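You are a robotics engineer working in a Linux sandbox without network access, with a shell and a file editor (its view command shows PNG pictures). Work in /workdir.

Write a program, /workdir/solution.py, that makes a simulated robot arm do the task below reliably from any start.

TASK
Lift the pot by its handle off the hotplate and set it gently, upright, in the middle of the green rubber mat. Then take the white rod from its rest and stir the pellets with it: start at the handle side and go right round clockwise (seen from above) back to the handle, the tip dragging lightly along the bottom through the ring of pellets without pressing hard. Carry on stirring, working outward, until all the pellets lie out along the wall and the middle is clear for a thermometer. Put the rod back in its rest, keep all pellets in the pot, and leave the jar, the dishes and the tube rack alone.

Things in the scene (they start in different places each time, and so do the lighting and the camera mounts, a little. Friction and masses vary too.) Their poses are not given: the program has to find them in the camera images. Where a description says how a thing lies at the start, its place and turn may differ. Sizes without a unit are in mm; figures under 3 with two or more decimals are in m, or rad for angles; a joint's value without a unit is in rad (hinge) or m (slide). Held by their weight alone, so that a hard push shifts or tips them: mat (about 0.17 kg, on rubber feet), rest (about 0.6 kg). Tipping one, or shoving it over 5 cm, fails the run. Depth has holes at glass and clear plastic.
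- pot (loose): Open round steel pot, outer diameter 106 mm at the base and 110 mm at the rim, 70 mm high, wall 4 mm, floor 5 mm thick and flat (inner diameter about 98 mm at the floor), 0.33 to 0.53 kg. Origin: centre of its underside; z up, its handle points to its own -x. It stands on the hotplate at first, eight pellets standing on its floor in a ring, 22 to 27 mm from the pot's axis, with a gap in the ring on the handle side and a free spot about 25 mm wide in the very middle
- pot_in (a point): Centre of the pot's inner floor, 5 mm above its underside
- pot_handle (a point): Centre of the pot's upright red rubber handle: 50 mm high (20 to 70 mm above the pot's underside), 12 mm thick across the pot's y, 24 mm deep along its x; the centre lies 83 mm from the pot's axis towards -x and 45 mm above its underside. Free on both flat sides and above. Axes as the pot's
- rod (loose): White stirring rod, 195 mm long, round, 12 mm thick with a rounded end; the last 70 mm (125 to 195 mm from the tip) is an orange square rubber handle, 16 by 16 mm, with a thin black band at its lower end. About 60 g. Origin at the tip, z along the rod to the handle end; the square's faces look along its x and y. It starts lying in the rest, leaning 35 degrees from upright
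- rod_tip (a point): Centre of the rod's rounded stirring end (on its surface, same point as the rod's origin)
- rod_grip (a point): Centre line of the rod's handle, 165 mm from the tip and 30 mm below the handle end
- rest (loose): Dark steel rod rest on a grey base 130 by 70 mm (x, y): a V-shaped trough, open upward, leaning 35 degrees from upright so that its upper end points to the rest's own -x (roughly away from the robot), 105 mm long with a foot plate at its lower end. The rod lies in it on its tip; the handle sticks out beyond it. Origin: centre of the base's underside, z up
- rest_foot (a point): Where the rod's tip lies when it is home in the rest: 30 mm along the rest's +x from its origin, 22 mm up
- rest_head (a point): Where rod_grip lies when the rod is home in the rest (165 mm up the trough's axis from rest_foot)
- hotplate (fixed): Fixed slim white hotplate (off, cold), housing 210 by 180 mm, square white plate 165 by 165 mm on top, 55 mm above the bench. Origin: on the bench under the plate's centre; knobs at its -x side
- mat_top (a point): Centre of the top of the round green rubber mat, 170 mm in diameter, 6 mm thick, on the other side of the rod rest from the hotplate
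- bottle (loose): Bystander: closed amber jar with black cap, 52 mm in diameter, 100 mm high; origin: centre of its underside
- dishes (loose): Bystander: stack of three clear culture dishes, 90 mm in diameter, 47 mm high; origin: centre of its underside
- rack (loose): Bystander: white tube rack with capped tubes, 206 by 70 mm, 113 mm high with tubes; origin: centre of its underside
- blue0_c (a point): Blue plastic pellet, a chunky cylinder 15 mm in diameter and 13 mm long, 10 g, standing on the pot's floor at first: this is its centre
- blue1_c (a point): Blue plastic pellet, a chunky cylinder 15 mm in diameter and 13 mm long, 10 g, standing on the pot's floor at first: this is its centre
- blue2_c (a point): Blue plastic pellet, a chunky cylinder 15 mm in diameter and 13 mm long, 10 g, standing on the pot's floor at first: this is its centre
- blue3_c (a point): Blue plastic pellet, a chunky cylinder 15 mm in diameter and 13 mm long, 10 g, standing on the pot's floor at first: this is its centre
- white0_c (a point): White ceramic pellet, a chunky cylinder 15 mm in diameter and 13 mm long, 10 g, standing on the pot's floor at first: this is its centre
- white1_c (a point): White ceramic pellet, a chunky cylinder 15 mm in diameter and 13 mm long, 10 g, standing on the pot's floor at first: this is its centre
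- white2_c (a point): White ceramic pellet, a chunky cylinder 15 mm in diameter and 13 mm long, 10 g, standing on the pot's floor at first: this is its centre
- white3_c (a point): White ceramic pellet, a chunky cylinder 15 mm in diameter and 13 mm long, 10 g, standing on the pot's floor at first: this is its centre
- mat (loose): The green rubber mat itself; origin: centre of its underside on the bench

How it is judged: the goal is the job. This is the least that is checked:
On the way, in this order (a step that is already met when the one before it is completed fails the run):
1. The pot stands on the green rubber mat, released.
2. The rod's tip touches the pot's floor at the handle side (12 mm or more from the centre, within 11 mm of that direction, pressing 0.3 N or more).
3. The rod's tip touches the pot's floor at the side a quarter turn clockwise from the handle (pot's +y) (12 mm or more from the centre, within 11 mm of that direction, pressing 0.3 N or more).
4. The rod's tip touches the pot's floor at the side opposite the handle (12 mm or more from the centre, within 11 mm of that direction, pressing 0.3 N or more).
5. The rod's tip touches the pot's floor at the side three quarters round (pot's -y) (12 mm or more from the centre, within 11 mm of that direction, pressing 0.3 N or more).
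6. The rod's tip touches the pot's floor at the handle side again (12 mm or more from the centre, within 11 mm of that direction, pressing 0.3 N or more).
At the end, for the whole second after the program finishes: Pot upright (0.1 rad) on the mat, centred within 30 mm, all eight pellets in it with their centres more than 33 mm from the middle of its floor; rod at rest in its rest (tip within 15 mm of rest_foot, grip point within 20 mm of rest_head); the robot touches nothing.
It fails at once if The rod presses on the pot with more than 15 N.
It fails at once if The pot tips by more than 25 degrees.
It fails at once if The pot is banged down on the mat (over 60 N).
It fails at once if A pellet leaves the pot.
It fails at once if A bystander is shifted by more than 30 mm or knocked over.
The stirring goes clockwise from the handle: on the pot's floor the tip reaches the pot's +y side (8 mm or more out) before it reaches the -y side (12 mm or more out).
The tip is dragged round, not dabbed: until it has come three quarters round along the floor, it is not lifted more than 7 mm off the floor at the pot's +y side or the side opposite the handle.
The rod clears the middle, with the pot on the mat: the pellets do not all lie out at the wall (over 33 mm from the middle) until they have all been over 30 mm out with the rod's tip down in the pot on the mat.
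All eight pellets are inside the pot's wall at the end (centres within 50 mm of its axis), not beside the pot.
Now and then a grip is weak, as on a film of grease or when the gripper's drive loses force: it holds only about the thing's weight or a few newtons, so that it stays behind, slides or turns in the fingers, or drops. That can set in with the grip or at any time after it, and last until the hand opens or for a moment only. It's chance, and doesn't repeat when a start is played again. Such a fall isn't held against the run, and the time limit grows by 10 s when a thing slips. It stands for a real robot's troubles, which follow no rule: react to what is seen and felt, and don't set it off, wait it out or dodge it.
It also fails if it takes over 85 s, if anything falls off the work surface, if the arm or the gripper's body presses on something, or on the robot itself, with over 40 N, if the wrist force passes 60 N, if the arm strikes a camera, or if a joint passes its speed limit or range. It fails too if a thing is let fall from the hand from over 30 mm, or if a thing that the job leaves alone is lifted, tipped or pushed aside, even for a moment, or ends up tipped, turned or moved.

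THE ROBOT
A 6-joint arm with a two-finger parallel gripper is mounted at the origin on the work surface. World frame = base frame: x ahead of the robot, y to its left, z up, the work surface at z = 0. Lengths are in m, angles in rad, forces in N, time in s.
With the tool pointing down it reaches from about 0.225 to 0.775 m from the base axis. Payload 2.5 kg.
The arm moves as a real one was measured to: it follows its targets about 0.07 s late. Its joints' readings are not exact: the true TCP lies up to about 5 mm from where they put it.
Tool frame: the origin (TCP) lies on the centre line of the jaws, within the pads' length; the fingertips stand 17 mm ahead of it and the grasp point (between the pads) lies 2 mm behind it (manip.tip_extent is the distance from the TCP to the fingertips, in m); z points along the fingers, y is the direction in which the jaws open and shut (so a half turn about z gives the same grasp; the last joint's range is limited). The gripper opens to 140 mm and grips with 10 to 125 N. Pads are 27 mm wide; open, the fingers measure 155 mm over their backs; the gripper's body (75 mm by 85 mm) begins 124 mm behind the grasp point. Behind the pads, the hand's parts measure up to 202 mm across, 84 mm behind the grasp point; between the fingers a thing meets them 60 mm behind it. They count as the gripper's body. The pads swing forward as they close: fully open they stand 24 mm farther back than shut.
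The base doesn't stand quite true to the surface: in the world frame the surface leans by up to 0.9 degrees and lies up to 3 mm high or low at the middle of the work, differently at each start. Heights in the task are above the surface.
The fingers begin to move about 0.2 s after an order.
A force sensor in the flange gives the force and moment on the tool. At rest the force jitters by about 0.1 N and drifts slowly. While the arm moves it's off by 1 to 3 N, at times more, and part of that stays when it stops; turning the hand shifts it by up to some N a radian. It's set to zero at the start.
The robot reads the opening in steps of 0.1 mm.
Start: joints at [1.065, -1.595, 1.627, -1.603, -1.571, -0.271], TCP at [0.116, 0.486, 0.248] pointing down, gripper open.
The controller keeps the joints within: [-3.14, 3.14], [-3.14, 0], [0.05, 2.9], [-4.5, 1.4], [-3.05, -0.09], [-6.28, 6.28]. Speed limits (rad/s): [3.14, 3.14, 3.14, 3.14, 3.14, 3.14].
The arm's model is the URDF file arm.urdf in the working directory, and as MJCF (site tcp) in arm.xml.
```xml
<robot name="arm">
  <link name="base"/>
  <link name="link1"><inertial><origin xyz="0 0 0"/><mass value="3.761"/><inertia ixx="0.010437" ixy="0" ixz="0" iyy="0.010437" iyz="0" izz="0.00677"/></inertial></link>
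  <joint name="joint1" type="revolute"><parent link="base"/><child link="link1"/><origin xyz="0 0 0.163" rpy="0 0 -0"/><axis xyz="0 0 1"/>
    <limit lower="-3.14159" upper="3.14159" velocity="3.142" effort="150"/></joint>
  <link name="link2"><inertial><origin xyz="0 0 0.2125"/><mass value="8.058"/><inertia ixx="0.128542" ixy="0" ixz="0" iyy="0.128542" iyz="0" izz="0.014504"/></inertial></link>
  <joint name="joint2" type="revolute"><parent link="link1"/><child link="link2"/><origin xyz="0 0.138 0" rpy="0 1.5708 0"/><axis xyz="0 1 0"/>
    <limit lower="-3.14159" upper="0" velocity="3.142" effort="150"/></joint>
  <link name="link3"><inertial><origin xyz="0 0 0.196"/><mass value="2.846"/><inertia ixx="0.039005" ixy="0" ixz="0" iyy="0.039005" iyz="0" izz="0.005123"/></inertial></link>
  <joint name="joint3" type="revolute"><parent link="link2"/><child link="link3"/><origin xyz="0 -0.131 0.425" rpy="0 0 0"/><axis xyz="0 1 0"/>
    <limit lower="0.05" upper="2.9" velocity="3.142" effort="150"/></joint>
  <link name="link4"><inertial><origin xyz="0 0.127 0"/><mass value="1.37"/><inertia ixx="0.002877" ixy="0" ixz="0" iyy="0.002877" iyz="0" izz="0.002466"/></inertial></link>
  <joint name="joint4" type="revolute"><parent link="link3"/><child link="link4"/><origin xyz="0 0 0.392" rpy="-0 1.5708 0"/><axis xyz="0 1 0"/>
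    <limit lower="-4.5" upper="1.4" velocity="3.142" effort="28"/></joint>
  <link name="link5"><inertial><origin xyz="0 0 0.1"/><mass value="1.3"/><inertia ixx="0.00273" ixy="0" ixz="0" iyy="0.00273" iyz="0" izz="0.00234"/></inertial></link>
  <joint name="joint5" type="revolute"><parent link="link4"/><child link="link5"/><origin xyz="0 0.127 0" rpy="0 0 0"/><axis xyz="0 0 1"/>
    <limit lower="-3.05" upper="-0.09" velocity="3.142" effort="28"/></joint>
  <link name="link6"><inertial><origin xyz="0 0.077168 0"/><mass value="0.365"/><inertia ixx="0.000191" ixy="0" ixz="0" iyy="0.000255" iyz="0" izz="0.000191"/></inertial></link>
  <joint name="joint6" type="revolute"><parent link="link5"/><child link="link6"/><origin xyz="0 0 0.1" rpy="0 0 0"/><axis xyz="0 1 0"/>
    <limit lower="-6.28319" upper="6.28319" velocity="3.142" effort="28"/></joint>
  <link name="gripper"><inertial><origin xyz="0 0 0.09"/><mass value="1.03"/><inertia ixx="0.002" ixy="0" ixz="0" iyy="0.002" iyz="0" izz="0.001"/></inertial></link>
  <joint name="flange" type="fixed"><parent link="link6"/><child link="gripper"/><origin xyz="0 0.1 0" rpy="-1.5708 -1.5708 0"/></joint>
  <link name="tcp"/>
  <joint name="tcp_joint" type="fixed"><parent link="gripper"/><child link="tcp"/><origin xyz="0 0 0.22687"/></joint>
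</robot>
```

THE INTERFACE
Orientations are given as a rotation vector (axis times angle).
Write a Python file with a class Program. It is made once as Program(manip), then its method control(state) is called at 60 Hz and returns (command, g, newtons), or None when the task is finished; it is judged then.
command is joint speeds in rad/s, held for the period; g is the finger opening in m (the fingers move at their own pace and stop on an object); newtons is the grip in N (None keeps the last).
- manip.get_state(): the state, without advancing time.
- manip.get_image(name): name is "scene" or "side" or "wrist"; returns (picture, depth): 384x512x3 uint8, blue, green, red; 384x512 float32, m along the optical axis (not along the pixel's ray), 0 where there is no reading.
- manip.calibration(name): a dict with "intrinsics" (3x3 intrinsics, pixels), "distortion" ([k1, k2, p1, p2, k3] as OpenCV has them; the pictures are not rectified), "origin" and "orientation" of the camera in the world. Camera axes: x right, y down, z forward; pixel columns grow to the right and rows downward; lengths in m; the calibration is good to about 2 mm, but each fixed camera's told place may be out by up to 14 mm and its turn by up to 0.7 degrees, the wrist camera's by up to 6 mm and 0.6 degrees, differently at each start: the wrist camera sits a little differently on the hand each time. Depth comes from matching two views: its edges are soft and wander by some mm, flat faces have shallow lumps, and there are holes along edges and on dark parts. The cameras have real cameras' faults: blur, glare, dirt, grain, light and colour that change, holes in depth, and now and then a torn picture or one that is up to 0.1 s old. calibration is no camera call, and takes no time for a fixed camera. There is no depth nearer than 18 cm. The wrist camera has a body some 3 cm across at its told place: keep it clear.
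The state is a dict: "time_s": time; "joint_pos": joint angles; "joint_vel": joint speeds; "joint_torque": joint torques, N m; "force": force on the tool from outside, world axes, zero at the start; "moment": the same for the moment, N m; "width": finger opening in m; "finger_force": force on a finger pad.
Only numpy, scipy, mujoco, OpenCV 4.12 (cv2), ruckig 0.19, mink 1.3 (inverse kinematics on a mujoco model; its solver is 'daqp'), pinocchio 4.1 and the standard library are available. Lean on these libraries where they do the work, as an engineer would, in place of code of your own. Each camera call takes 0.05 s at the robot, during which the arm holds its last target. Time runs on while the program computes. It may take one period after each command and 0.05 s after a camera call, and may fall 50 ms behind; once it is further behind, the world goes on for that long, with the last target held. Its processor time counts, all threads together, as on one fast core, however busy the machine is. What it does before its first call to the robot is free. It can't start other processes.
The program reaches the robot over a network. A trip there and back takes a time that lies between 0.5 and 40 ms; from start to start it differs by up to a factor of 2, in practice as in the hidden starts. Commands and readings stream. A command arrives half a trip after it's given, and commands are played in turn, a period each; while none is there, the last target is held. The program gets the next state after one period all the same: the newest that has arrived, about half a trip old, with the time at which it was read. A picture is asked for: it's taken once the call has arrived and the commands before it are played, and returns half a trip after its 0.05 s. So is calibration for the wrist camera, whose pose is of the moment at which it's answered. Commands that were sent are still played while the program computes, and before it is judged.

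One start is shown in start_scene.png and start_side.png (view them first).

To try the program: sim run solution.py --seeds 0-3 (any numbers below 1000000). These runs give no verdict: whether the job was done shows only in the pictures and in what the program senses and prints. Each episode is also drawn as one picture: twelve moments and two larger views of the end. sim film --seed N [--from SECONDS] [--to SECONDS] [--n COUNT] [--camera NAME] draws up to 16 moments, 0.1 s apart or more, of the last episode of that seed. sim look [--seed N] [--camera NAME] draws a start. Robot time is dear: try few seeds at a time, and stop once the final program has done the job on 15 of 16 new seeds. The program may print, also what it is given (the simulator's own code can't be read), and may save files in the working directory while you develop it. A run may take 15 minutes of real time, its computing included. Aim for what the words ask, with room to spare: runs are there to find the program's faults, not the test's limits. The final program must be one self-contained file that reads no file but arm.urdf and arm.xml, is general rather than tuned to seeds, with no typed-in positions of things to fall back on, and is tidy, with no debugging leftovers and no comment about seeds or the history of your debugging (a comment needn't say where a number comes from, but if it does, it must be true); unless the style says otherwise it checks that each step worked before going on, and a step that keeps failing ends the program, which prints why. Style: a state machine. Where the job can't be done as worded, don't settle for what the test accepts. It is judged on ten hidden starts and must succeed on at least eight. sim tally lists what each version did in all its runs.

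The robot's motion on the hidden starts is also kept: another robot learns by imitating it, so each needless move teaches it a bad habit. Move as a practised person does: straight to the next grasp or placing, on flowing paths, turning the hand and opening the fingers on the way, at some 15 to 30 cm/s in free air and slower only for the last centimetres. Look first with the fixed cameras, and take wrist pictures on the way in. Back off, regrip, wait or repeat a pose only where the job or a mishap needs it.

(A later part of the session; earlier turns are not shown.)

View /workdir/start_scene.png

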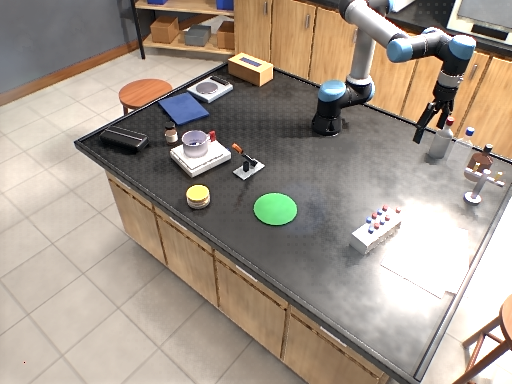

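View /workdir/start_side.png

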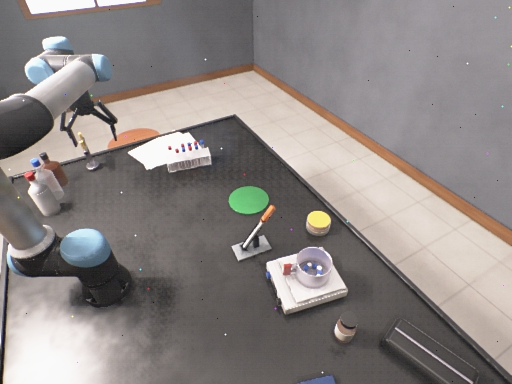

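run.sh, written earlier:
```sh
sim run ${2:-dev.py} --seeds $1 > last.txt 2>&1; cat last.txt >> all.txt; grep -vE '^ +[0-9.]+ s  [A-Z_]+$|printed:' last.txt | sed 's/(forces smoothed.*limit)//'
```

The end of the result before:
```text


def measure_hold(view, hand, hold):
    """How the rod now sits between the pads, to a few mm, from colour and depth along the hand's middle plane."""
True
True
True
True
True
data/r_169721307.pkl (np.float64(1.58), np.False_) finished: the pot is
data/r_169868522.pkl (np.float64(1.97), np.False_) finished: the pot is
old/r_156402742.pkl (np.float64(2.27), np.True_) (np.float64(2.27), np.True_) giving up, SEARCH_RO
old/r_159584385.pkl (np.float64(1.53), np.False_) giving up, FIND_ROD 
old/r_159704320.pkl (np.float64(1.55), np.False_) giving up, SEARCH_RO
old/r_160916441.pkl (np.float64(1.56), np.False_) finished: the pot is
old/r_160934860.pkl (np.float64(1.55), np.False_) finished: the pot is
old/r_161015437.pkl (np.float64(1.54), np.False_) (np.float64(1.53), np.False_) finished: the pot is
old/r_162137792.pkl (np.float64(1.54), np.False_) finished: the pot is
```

```bash
cd /workdir && md5sum solution.py; sh run.sh 100-103 solution.py; sh run.sh 104-107 solution.py
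```

```text
40c9716902e3a06ae2c8f6fa53fdaa2f  solution.py
seed 100: ran (29.19 s, 0.22 s of it while the program computed)
  peaks : {'wrist_N': 6.09, 'joint_speed': 0.37}
     23.2 s  pellets seen [37 38 38 38 39 39 40 42] mm from the middle
     27.8 s  finished: the pot is on the mat, its middle is clear and the rod is in its rest
seed 101: ran (29.58 s, 0.1 s of it while the program computed)
  peaks : {'wrist_N': 6.36, 'joint_speed': 0.34}
     23.7 s  pellets seen [38 38 39 39 40 41 42 43] mm from the middle
     28.2 s  finished: the pot is on the mat, its middle is clear and the rod is in its rest
seed 102: ran (28.84 s, 0.15 s of it while the program computed)
  peaks : {'wrist_N': 6.3, 'joint_speed': 0.4}
     22.9 s  pellets seen [37 38 38 38 39 39 40 40] mm from the middle
     27.4 s  finished: the pot is on the mat, its middle is clear and the rod is in its rest
seed 103: ran (30.12 s, 0.1 s of it while the program computed)
  peaks : {'wrist_N': 8.64, 'joint_speed': 0.41}
     24.3 s  pellets seen [37 38 39 39 39 40 41 42] mm from the middle
     28.7 s  finished: the pot is on the mat, its middle is clear and the rod is in its rest
seed 100 drawn, picture: /workdir/pics/film_65_100.png
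seed 101 drawn, picture: /workdir/pics/film_65_101.png
seed 102 drawn, picture: /workdir/pics/film_65_102.png
seed 103 drawn, picture: /workdir/pics/film_65_103.png
4 run
seed 104: ran (41.92 s, 0.17 s of it while the program computed)
  peaks : {'wrist_N': 6.33, 'joint_speed': 0.35}
     18.8 s  setback: the rod slides in the fingers
     30.6 s  pellets seen [34 36 37 38 39 39 41 42] mm from the middle
     30.6 s  setback: some pellets are short of the wall
     33.9 s  pellets seen [36 37 39 39 41 42 43 43] mm from the middle
     40.5 s  finished: the pot is on the mat, its middle is clear and the rod is in its rest
seed 105: ran (32.32 s, 0.05 s of it while the program computed)
  peaks : {'wrist_N': 6.3, 'joint_speed': 0.38}
     23.2 s  pellets seen [35 37 37 38 39 40 40 41] mm from the middle
     23.2 s  setback: some pellets are short of the wall
     26.4 s  pellets seen [37 37 38 39 39 41 41] mm from the middle
     30.9 s  finished: the pot is on the mat, its middle is clear and the rod is in its rest
seed 106: ran (38.58 s, 0.07 s of it while the program computed)
  peaks : {'wrist_N': 6.73, 'joint_speed': 0.38}
     19.7 s  setback: the rod slides in the fingers
     31.3 s  pellets seen [38 39 39 39 39 40 41 43] mm from the middle
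     37.1 s  finished: the pot is on the mat, its middle is clear and the rod is in its rest
seed 107: ran (31.5 s, 0.07 s of it while the program computed)
  peaks : {'wrist_N': 5.23, 'joint_speed': 0.35}
     12.3 s  setback: the grip on the rod has weakened
     23.8 s  pellets seen [37 39 39 39 40 40 41 42] mm from the middle
     30.1 s  finished: the pot is on the mat, its middle is clear and the rod is in its rest
seed 104 drawn, picture: /workdir/pics/film_69_104.png
seed 105 drawn, picture: /workdir/pics/film_69_105.png
seed 106 drawn, picture: /workdir/pics/film_69_106.png
seed 107 drawn, picture: /workdir/pics/film_69_107.png
4 run
```

View /workdir/pics/film_69_104.png

```bash
cd /workdir && cat last.txt | head -80; sh run.sh 108-111 solution.py; sh run.sh 112-115 solution.py
```

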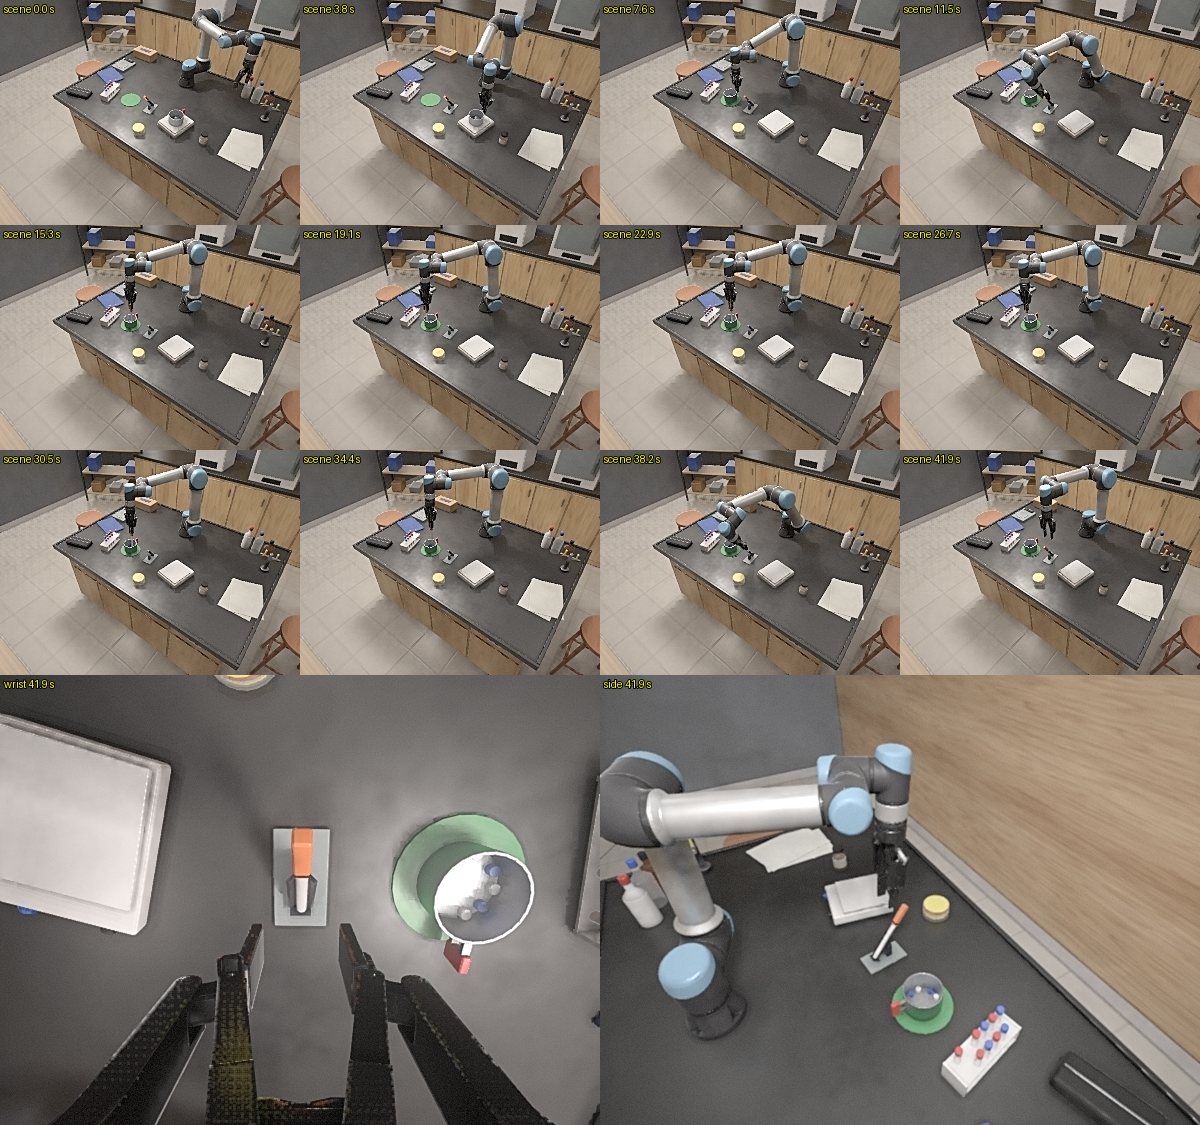

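```text
seed 104: ran (41.92 s, 0.17 s of it while the program computed)
  peaks (forces smoothed over 0.04 s; joint_speed as a share of its limit): {'wrist_N': 6.33, 'joint_speed': 0.35}
  printed:
      0.0 s  SURVEY
      0.2 s  FIND_POT
      2.4 s  GRASP_POT
      3.6 s  CARRY_POT
      6.4 s  SET_POT
      8.4 s  FIND_ROD
     10.2 s  GRASP_ROD
     11.8 s  AIM_ROD
     13.4 s  LOWER_ROD
     15.2 s  STIR
     18.8 s  setback: the rod slides in the fingers
     18.8 s  REGRIP_ROD
     19.3 s  WITHDRAW_ROD
     20.0 s  AIM_ROD
     20.8 s  LOWER_ROD
     23.1 s  STIR
     30.5 s  CHECK_PELLETS
     30.6 s  pellets seen [34 36 37 38 39 39 41 42] mm from the middle
     30.6 s  setback: some pellets are short of the wall
     30.6 s  STIR
     33.8 s  CHECK_PELLETS
     33.9 s  pellets seen [36 37 39 39 41 42 43 43] mm from the middle
     33.9 s  RETURN_ROD
     39.4 s  FIND_ROD
     40.5 s  finished: the pot is on the mat, its middle is clear and the rod is in its rest
seed 105: ran (32.32 s, 0.05 s of it while the program computed)
  peaks (forces smoothed over 0.04 s; joint_speed as a share of its limit): {'wrist_N': 6.3, 'joint_speed': 0.38}
  printed:
      0.0 s  SURVEY
      0.2 s  FIND_POT
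      2.6 s  GRASP_POT
      3.8 s  CARRY_POT
      6.8 s  SET_POT
      8.8 s  FIND_ROD
     10.7 s  GRASP_ROD
     12.2 s  AIM_ROD
     13.9 s  LOWER_ROD
     15.7 s  STIR
     23.1 s  CHECK_PELLETS
     23.2 s  pellets seen [35 37 37 38 39 40 40 41] mm from the middle
     23.2 s  setback: some pellets are short of the wall
     23.2 s  STIR
     26.3 s  CHECK_PELLETS
     26.4 s  pellets seen [37 37 38 39 39 41 41] mm from the middle
     26.4 s  RETURN_ROD
     29.9 s  FIND_ROD
     30.9 s  finished: the pot is on the mat, its middle is clear and the rod is in its rest
seed 106: ran (38.58 s, 0.07 s of it while the program computed)
  peaks (forces smoothed over 0.04 s; joint_speed as a share of its limit): {'wrist_N': 6.73, 'joint_speed': 0.38}
  printed:
      0.0 s  SURVEY
      0.2 s  FIND_POT
      3.8 s  GRASP_POT
      5.0 s  CARRY_POT
      8.3 s  SET_POT
     10.3 s  FIND_ROD
     12.0 s  GRASP_ROD
     13.6 s  AIM_ROD
     15.2 s  LOWER_ROD
     17.2 s  STIR
     19.7 s  setback: the rod slides in the fingers
     19.7 s  REGRIP_ROD
     20.2 s  WITHDRAW_ROD
     20.7 s  AIM_ROD
     21.5 s  LOWER_ROD
     23.8 s  STIR
     31.2 s  CHECK_PELLETS
     31.3 s  pellets seen [38 39 39 39 39 40 41 43] mm from the middle
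     31.3 s  RETURN_ROD
     36.1 s  FIND_ROD
     37.1 s  finished: the pot is on the mat, its middle is clear and the rod is in its rest
seed 107: ran (31.5 s, 0.07 s of it while the program computed)
  peaks (forces smoothed over 0.04 s; joint_speed as a share of its limit): {'wrist_N': 5.23, 'joint_speed': 0.35}
  printed:
      0.0 s  SURVEY
      0.2 s  FIND_POT
      2.5 s  GRASP_POT
seed 108: ran (29.49 s, 0.14 s of it while the program computed)
  peaks : {'wrist_N': 6.81, 'joint_speed': 0.35}
     23.5 s  pellets seen [35 38 38 39 39 40 43 43] mm from the middle
     28.1 s  finished: the pot is on the mat, its middle is clear and the rod is in its rest
seed 109: ran (29.78 s, 0.13 s of it while the program computed)
  peaks : {'wrist_N': 7.05, 'joint_speed': 0.34}
     23.8 s  pellets seen [37 38 38 39 39 40 42 42] mm from the middle
     28.3 s  finished: the pot is on the mat, its middle is clear and the rod is in its rest
seed 110: ran (29.88 s, 0.05 s of it while the program computed)
  peaks : {'wrist_N': 5.94, 'joint_speed': 0.38}
     24.0 s  pellets seen [36 38 38 40 40 40 40 42] mm from the middle
     28.5 s  finished: the pot is on the mat, its middle is clear and the rod is in its rest
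seed 111: ran (28.85 s, 0.05 s of it while the program computed)
  peaks : {'wrist_N': 6.31, 'joint_speed': 0.47}
     22.9 s  pellets seen [37 38 39 39 39 39 41 43] mm from the middle
     27.5 s  finished: the pot is on the mat, its middle is clear and the rod is in its rest
seed 108 drawn, picture: /workdir/pics/film_73_108.png
seed 109 drawn, picture: /workdir/pics/film_73_109.png
seed 110 drawn, picture: /workdir/pics/film_73_110.png
seed 111 drawn, picture: /workdir/pics/film_73_111.png
4 run
seed 112: ran (31.42 s, 0.13 s of it while the program computed)
  peaks : {'wrist_N': 5.41, 'joint_speed': 0.39}
     12.3 s  setback: the grip on the rod has weakened
     23.9 s  pellets seen [37 38 39 39 39 40 42 43] mm from the middle
     30.0 s  finished: the pot is on the mat, its middle is clear and the rod is in its rest
seed 113: ran (28.27 s, 0.15 s of it while the program computed)
  peaks : {'wrist_N': 11.86, 'joint_speed': 0.34}
     22.5 s  pellets seen [38 39 39 40 40 40 40 42] mm from the middle
     26.9 s  finished: the pot is on the mat, its middle is clear and the rod is in its rest
seed 114: ran (36.21 s, 0.31 s of it while the program computed)
  peaks : {'wrist_N': 12.46, 'joint_speed': 0.38}
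      0.2 s  setback: the fixed cameras do not show the mat
     24.5 s  pellets seen [38 38 38 40 41 41 43 43] mm from the middle
     29.0 s  setback: the rod does not lie properly in its rest
     34.8 s  finished: the pot is on the mat, its middle is clear and the rod is in its rest
seed 115: ran (30.43 s, 0.23 s of it while the program computed)
  peaks : {'wrist_N': 5.62, 'joint_speed': 0.4}
     24.4 s  pellets seen [37 39 39 39 39 39 41 43] mm from the middle
     29.0 s  finished: the pot is on the mat, its middle is clear and the rod is in its rest
seed 112 drawn, picture: /workdir/pics/film_77_112.png
seed 113 drawn, picture: /workdir/pics/film_77_113.png
seed 114 drawn, picture: /workdir/pics/film_77_114.png
seed 115 drawn, picture: /workdir/pics/film_77_115.png
4 run
```

```bash
cd /workdir && python - <<'E'
import cv2,glob,numpy as np
T=[]
for s in range(100,116):
    im=cv2.imread(sorted(glob.glob(f'pics/film_*_{s}.png'))[-1])
    t=np.hstack([im[735:1015,0:600],cv2.resize(im[0:225,0:300][50:200,40:290],(466,280)),cv2.resize(im[450:675,900:1200][50:200,40:290],(466,280))]);cv2.putText(t,str(s),(5,20),0,.7,(0,255,255),2);T.append(cv2.resize(t,None,fx=.66,fy=.66,interpolation=cv2.INTER_AREA))
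cv2.imwrite('m.png',np.hstack([np.vstack(T[:8]),np.vstack(T[8:])]))
E
mv data/r_* old/; sim run dev.py --seeds 104,106 2>&1 | grep -vE '^ +[0-9.]+ s  [A-Z_]+$|printed:' | cut -c1-140; python - <<'E'
import pickle,glob,numpy as np
for f in glob.glob('/workdir/data/r_*'):
    tr=np.array(pickle.load(open(f,'rb'))['trace']);print(f,'sunk max mm %.1f'%(1e3*tr[:,4].max()),'press',np.percentile(tr[:,1],[0,50,100]).round(1))
E
```

View /workdir/m.png

```text
seed 104: ran (28.66 s, 0.23 s of it while the program computed)
  peaks (forces smoothed over 0.04 s; joint_speed as a share of its limit): {'wrist_N': 5.35, 'joint_speed': 0.35}
     10.2 s  rod [ 0.5501 -0.0475  0.1595  0.0936  0.6115] tip off [0. 0. 0.]
     13.5 s  hold [ 0.     0.    -0.004] tip [-0.0001 -0.0004  0.    ] pot-mat [0.0017 0.0001 0.0004] pellets [26.8701 25.2982 25.1794 24.08
     15.2 s  floor 0.0002
     22.7 s  pellets seen [36 37 37 38 38 39 40 43] mm from the middle
     25.8 s  seat [ 0.0012 -0.      0.    ] [ 0.0008 -0.     -0.    ] 0.625
     27.2 s  rod [ 0.5513 -0.0477  0.1594  0.0929  0.6115] tip off [ 0.0013 -0.0001 -0.0001]
     27.2 s  finished: the pot is on the mat, its middle is clear and the rod is in its rest
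    saved data/r_174450635.pkl
seed 106: ran (30.75 s, 0.21 s of it while the program computed)
  peaks (forces smoothed over 0.04 s; joint_speed as a share of its limit): {'wrist_N': 6.73, 'joint_speed': 0.38}
     12.0 s  rod [ 0.529  -0.0398  0.1533  0.1539  0.6102] tip off [0. 0. 0.]
     15.2 s  hold [ 0.0003  0.     -0.    ] tip [-0.0007  0.0011  0.    ] pot-mat [ 0.0001  0.0008 -0.0002] pellets [26.4008 27.1662 23.8537
     17.3 s  floor -0.0024
     24.8 s  pellets seen [37 38 39 39 40 40 41 43] mm from the middle
     27.9 s  seat [0.0009 0.     0.0001] [0.001  0.     0.0001] 0.627
     29.3 s  rod [ 0.5279 -0.0397  0.1531  0.1567  0.6115] tip off [-0.0012 -0.0002 -0.    ]
     29.3 s  finished: the pot is on the mat, its middle is clear and the rod is in its rest
    saved data/r_174449112.pkl
seed 104 drawn, picture: /workdir/pics/film_79_104.png
seed 106 drawn, picture: /workdir/pics/film_79_106.png
2 run
/workdir/data/r_174449112.pkl sunk max mm 0.4 press [0.9 3.2 5.3]
/workdir/data/r_174450635.pkl sunk max mm 0.6 press [1.5 3.  5.1]
```

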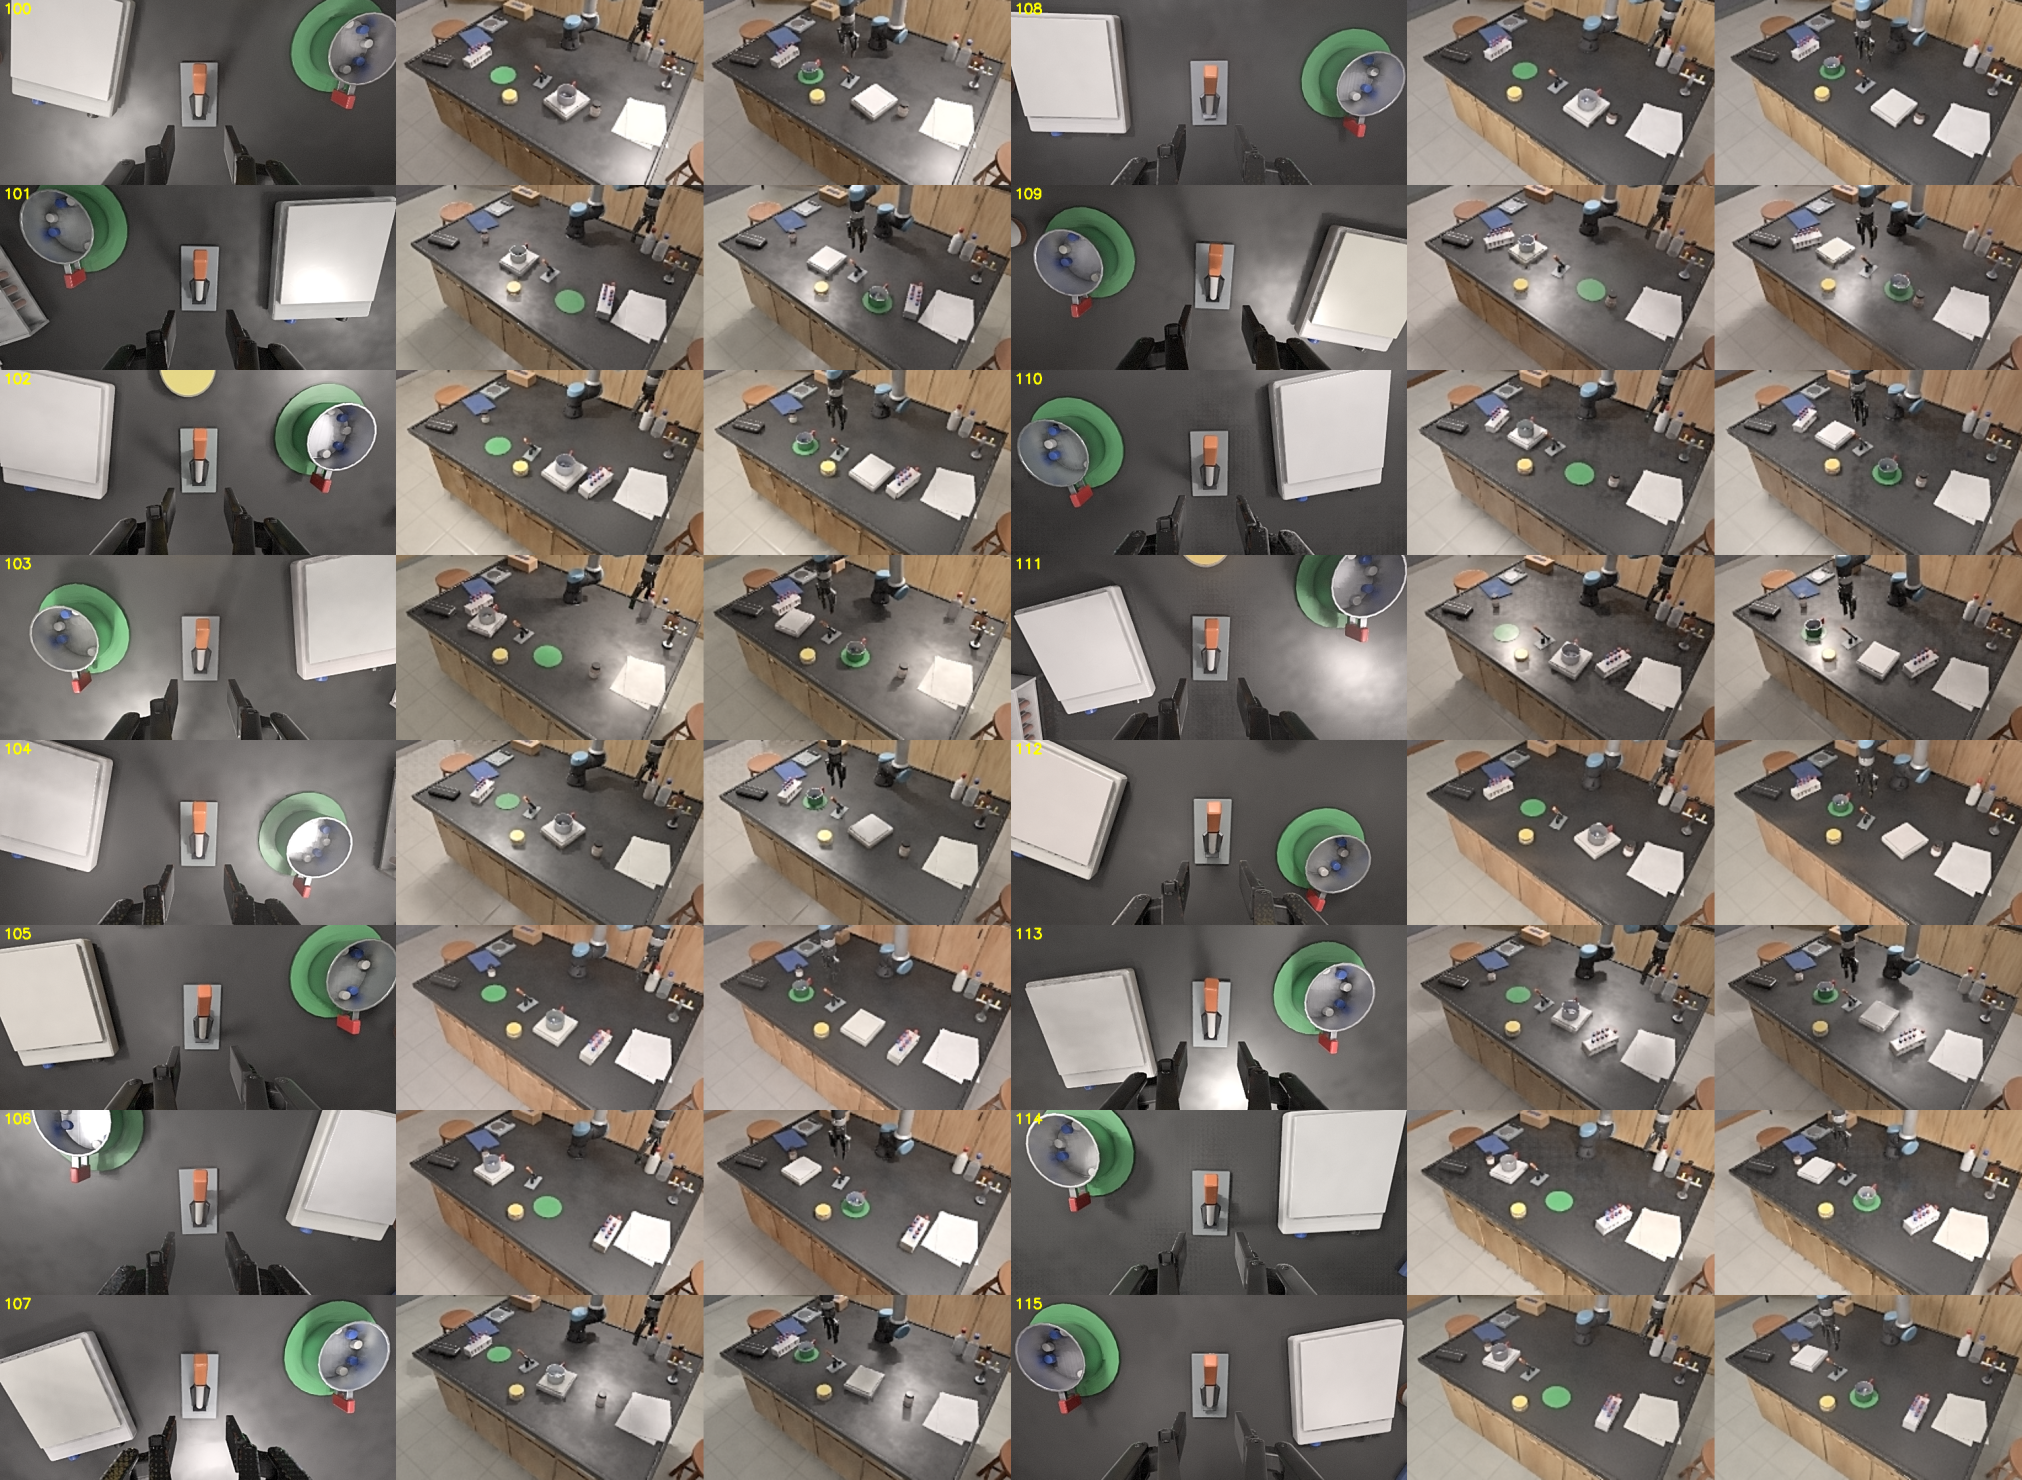

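```bash
cd /workdir && md5sum solution.py; grep -n -i "dbg\|trace\|seed\|pickle\|open(\|from_xml" solution.py; wc -l solution.py; sim tally | tail -22 | cut -c1-220
```

```text
40c9716902e3a06ae2c8f6fa53fdaa2f  solution.py
102:        self.model = mujoco.MjModel.from_xml_path("arm.xml")
1393 solution.py
versions 1-25: 48 runs
version 26, inj_d.py: 1 runs, on seeds 27; peak wrist force 10 N, highest fall 9 mm, largest shift of a thing to be left alone 0 mm
version 27, inj_b.py: 1 runs, on seeds 26; peak wrist force 6 N, highest fall 0 mm, largest shift of a thing to be left alone 0 mm
version 28, inj_a.py: 1 runs, on seeds 21; peak wrist force 21 N, highest fall 0 mm, largest shift of a thing to be left alone 0 mm
version 29, inj_c.py: 1 runs, on seeds 24; peak wrist force 6 N, highest fall 17 mm, largest shift of a thing to be left alone 0 mm
version 30, dev.py: 4 runs, on seeds 28-31; peak wrist force 7 N, highest fall 0 mm, largest shift of a thing to be left alone 0 mm
version 31, inj_c.py: 1 runs, on seeds 24; peak wrist force 69 N, highest fall 101 mm, largest shift of a thing to be left alone 12 mm
version 32, inj_d.py: 1 runs, on seeds 30; peak wrist force 6 N, highest fall 8 mm, largest shift of a thing to be left alone 0 mm
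version 33, inj_a.py: 1 runs, on seeds 31; peak wrist force 6 N, highest fall 225 mm, largest shift of a thing to be left alone 0 mm
version 34, inj_b.py: 1 runs, on seeds 29; peak wrist force 6 N, highest fall 17 mm, largest shift of a thing to be left alone 0 mm
version 35, inj_c.py: 1 runs, on seeds 24; peak wrist force 6 N, highest fall 69 mm, largest shift of a thing to be left alone 0 mm
version 36, solution.py as it stands: 16 runs, on seeds 100-115; peak wrist force 12 N, highest fall 0 mm, largest shift of a thing to be left alone 0 mm
version 37, dev.py: 2 runs, on seeds 104,106; peak wrist force 7 N, highest fall 0 mm, largest shift of a thing to be left alone 0 mm
```

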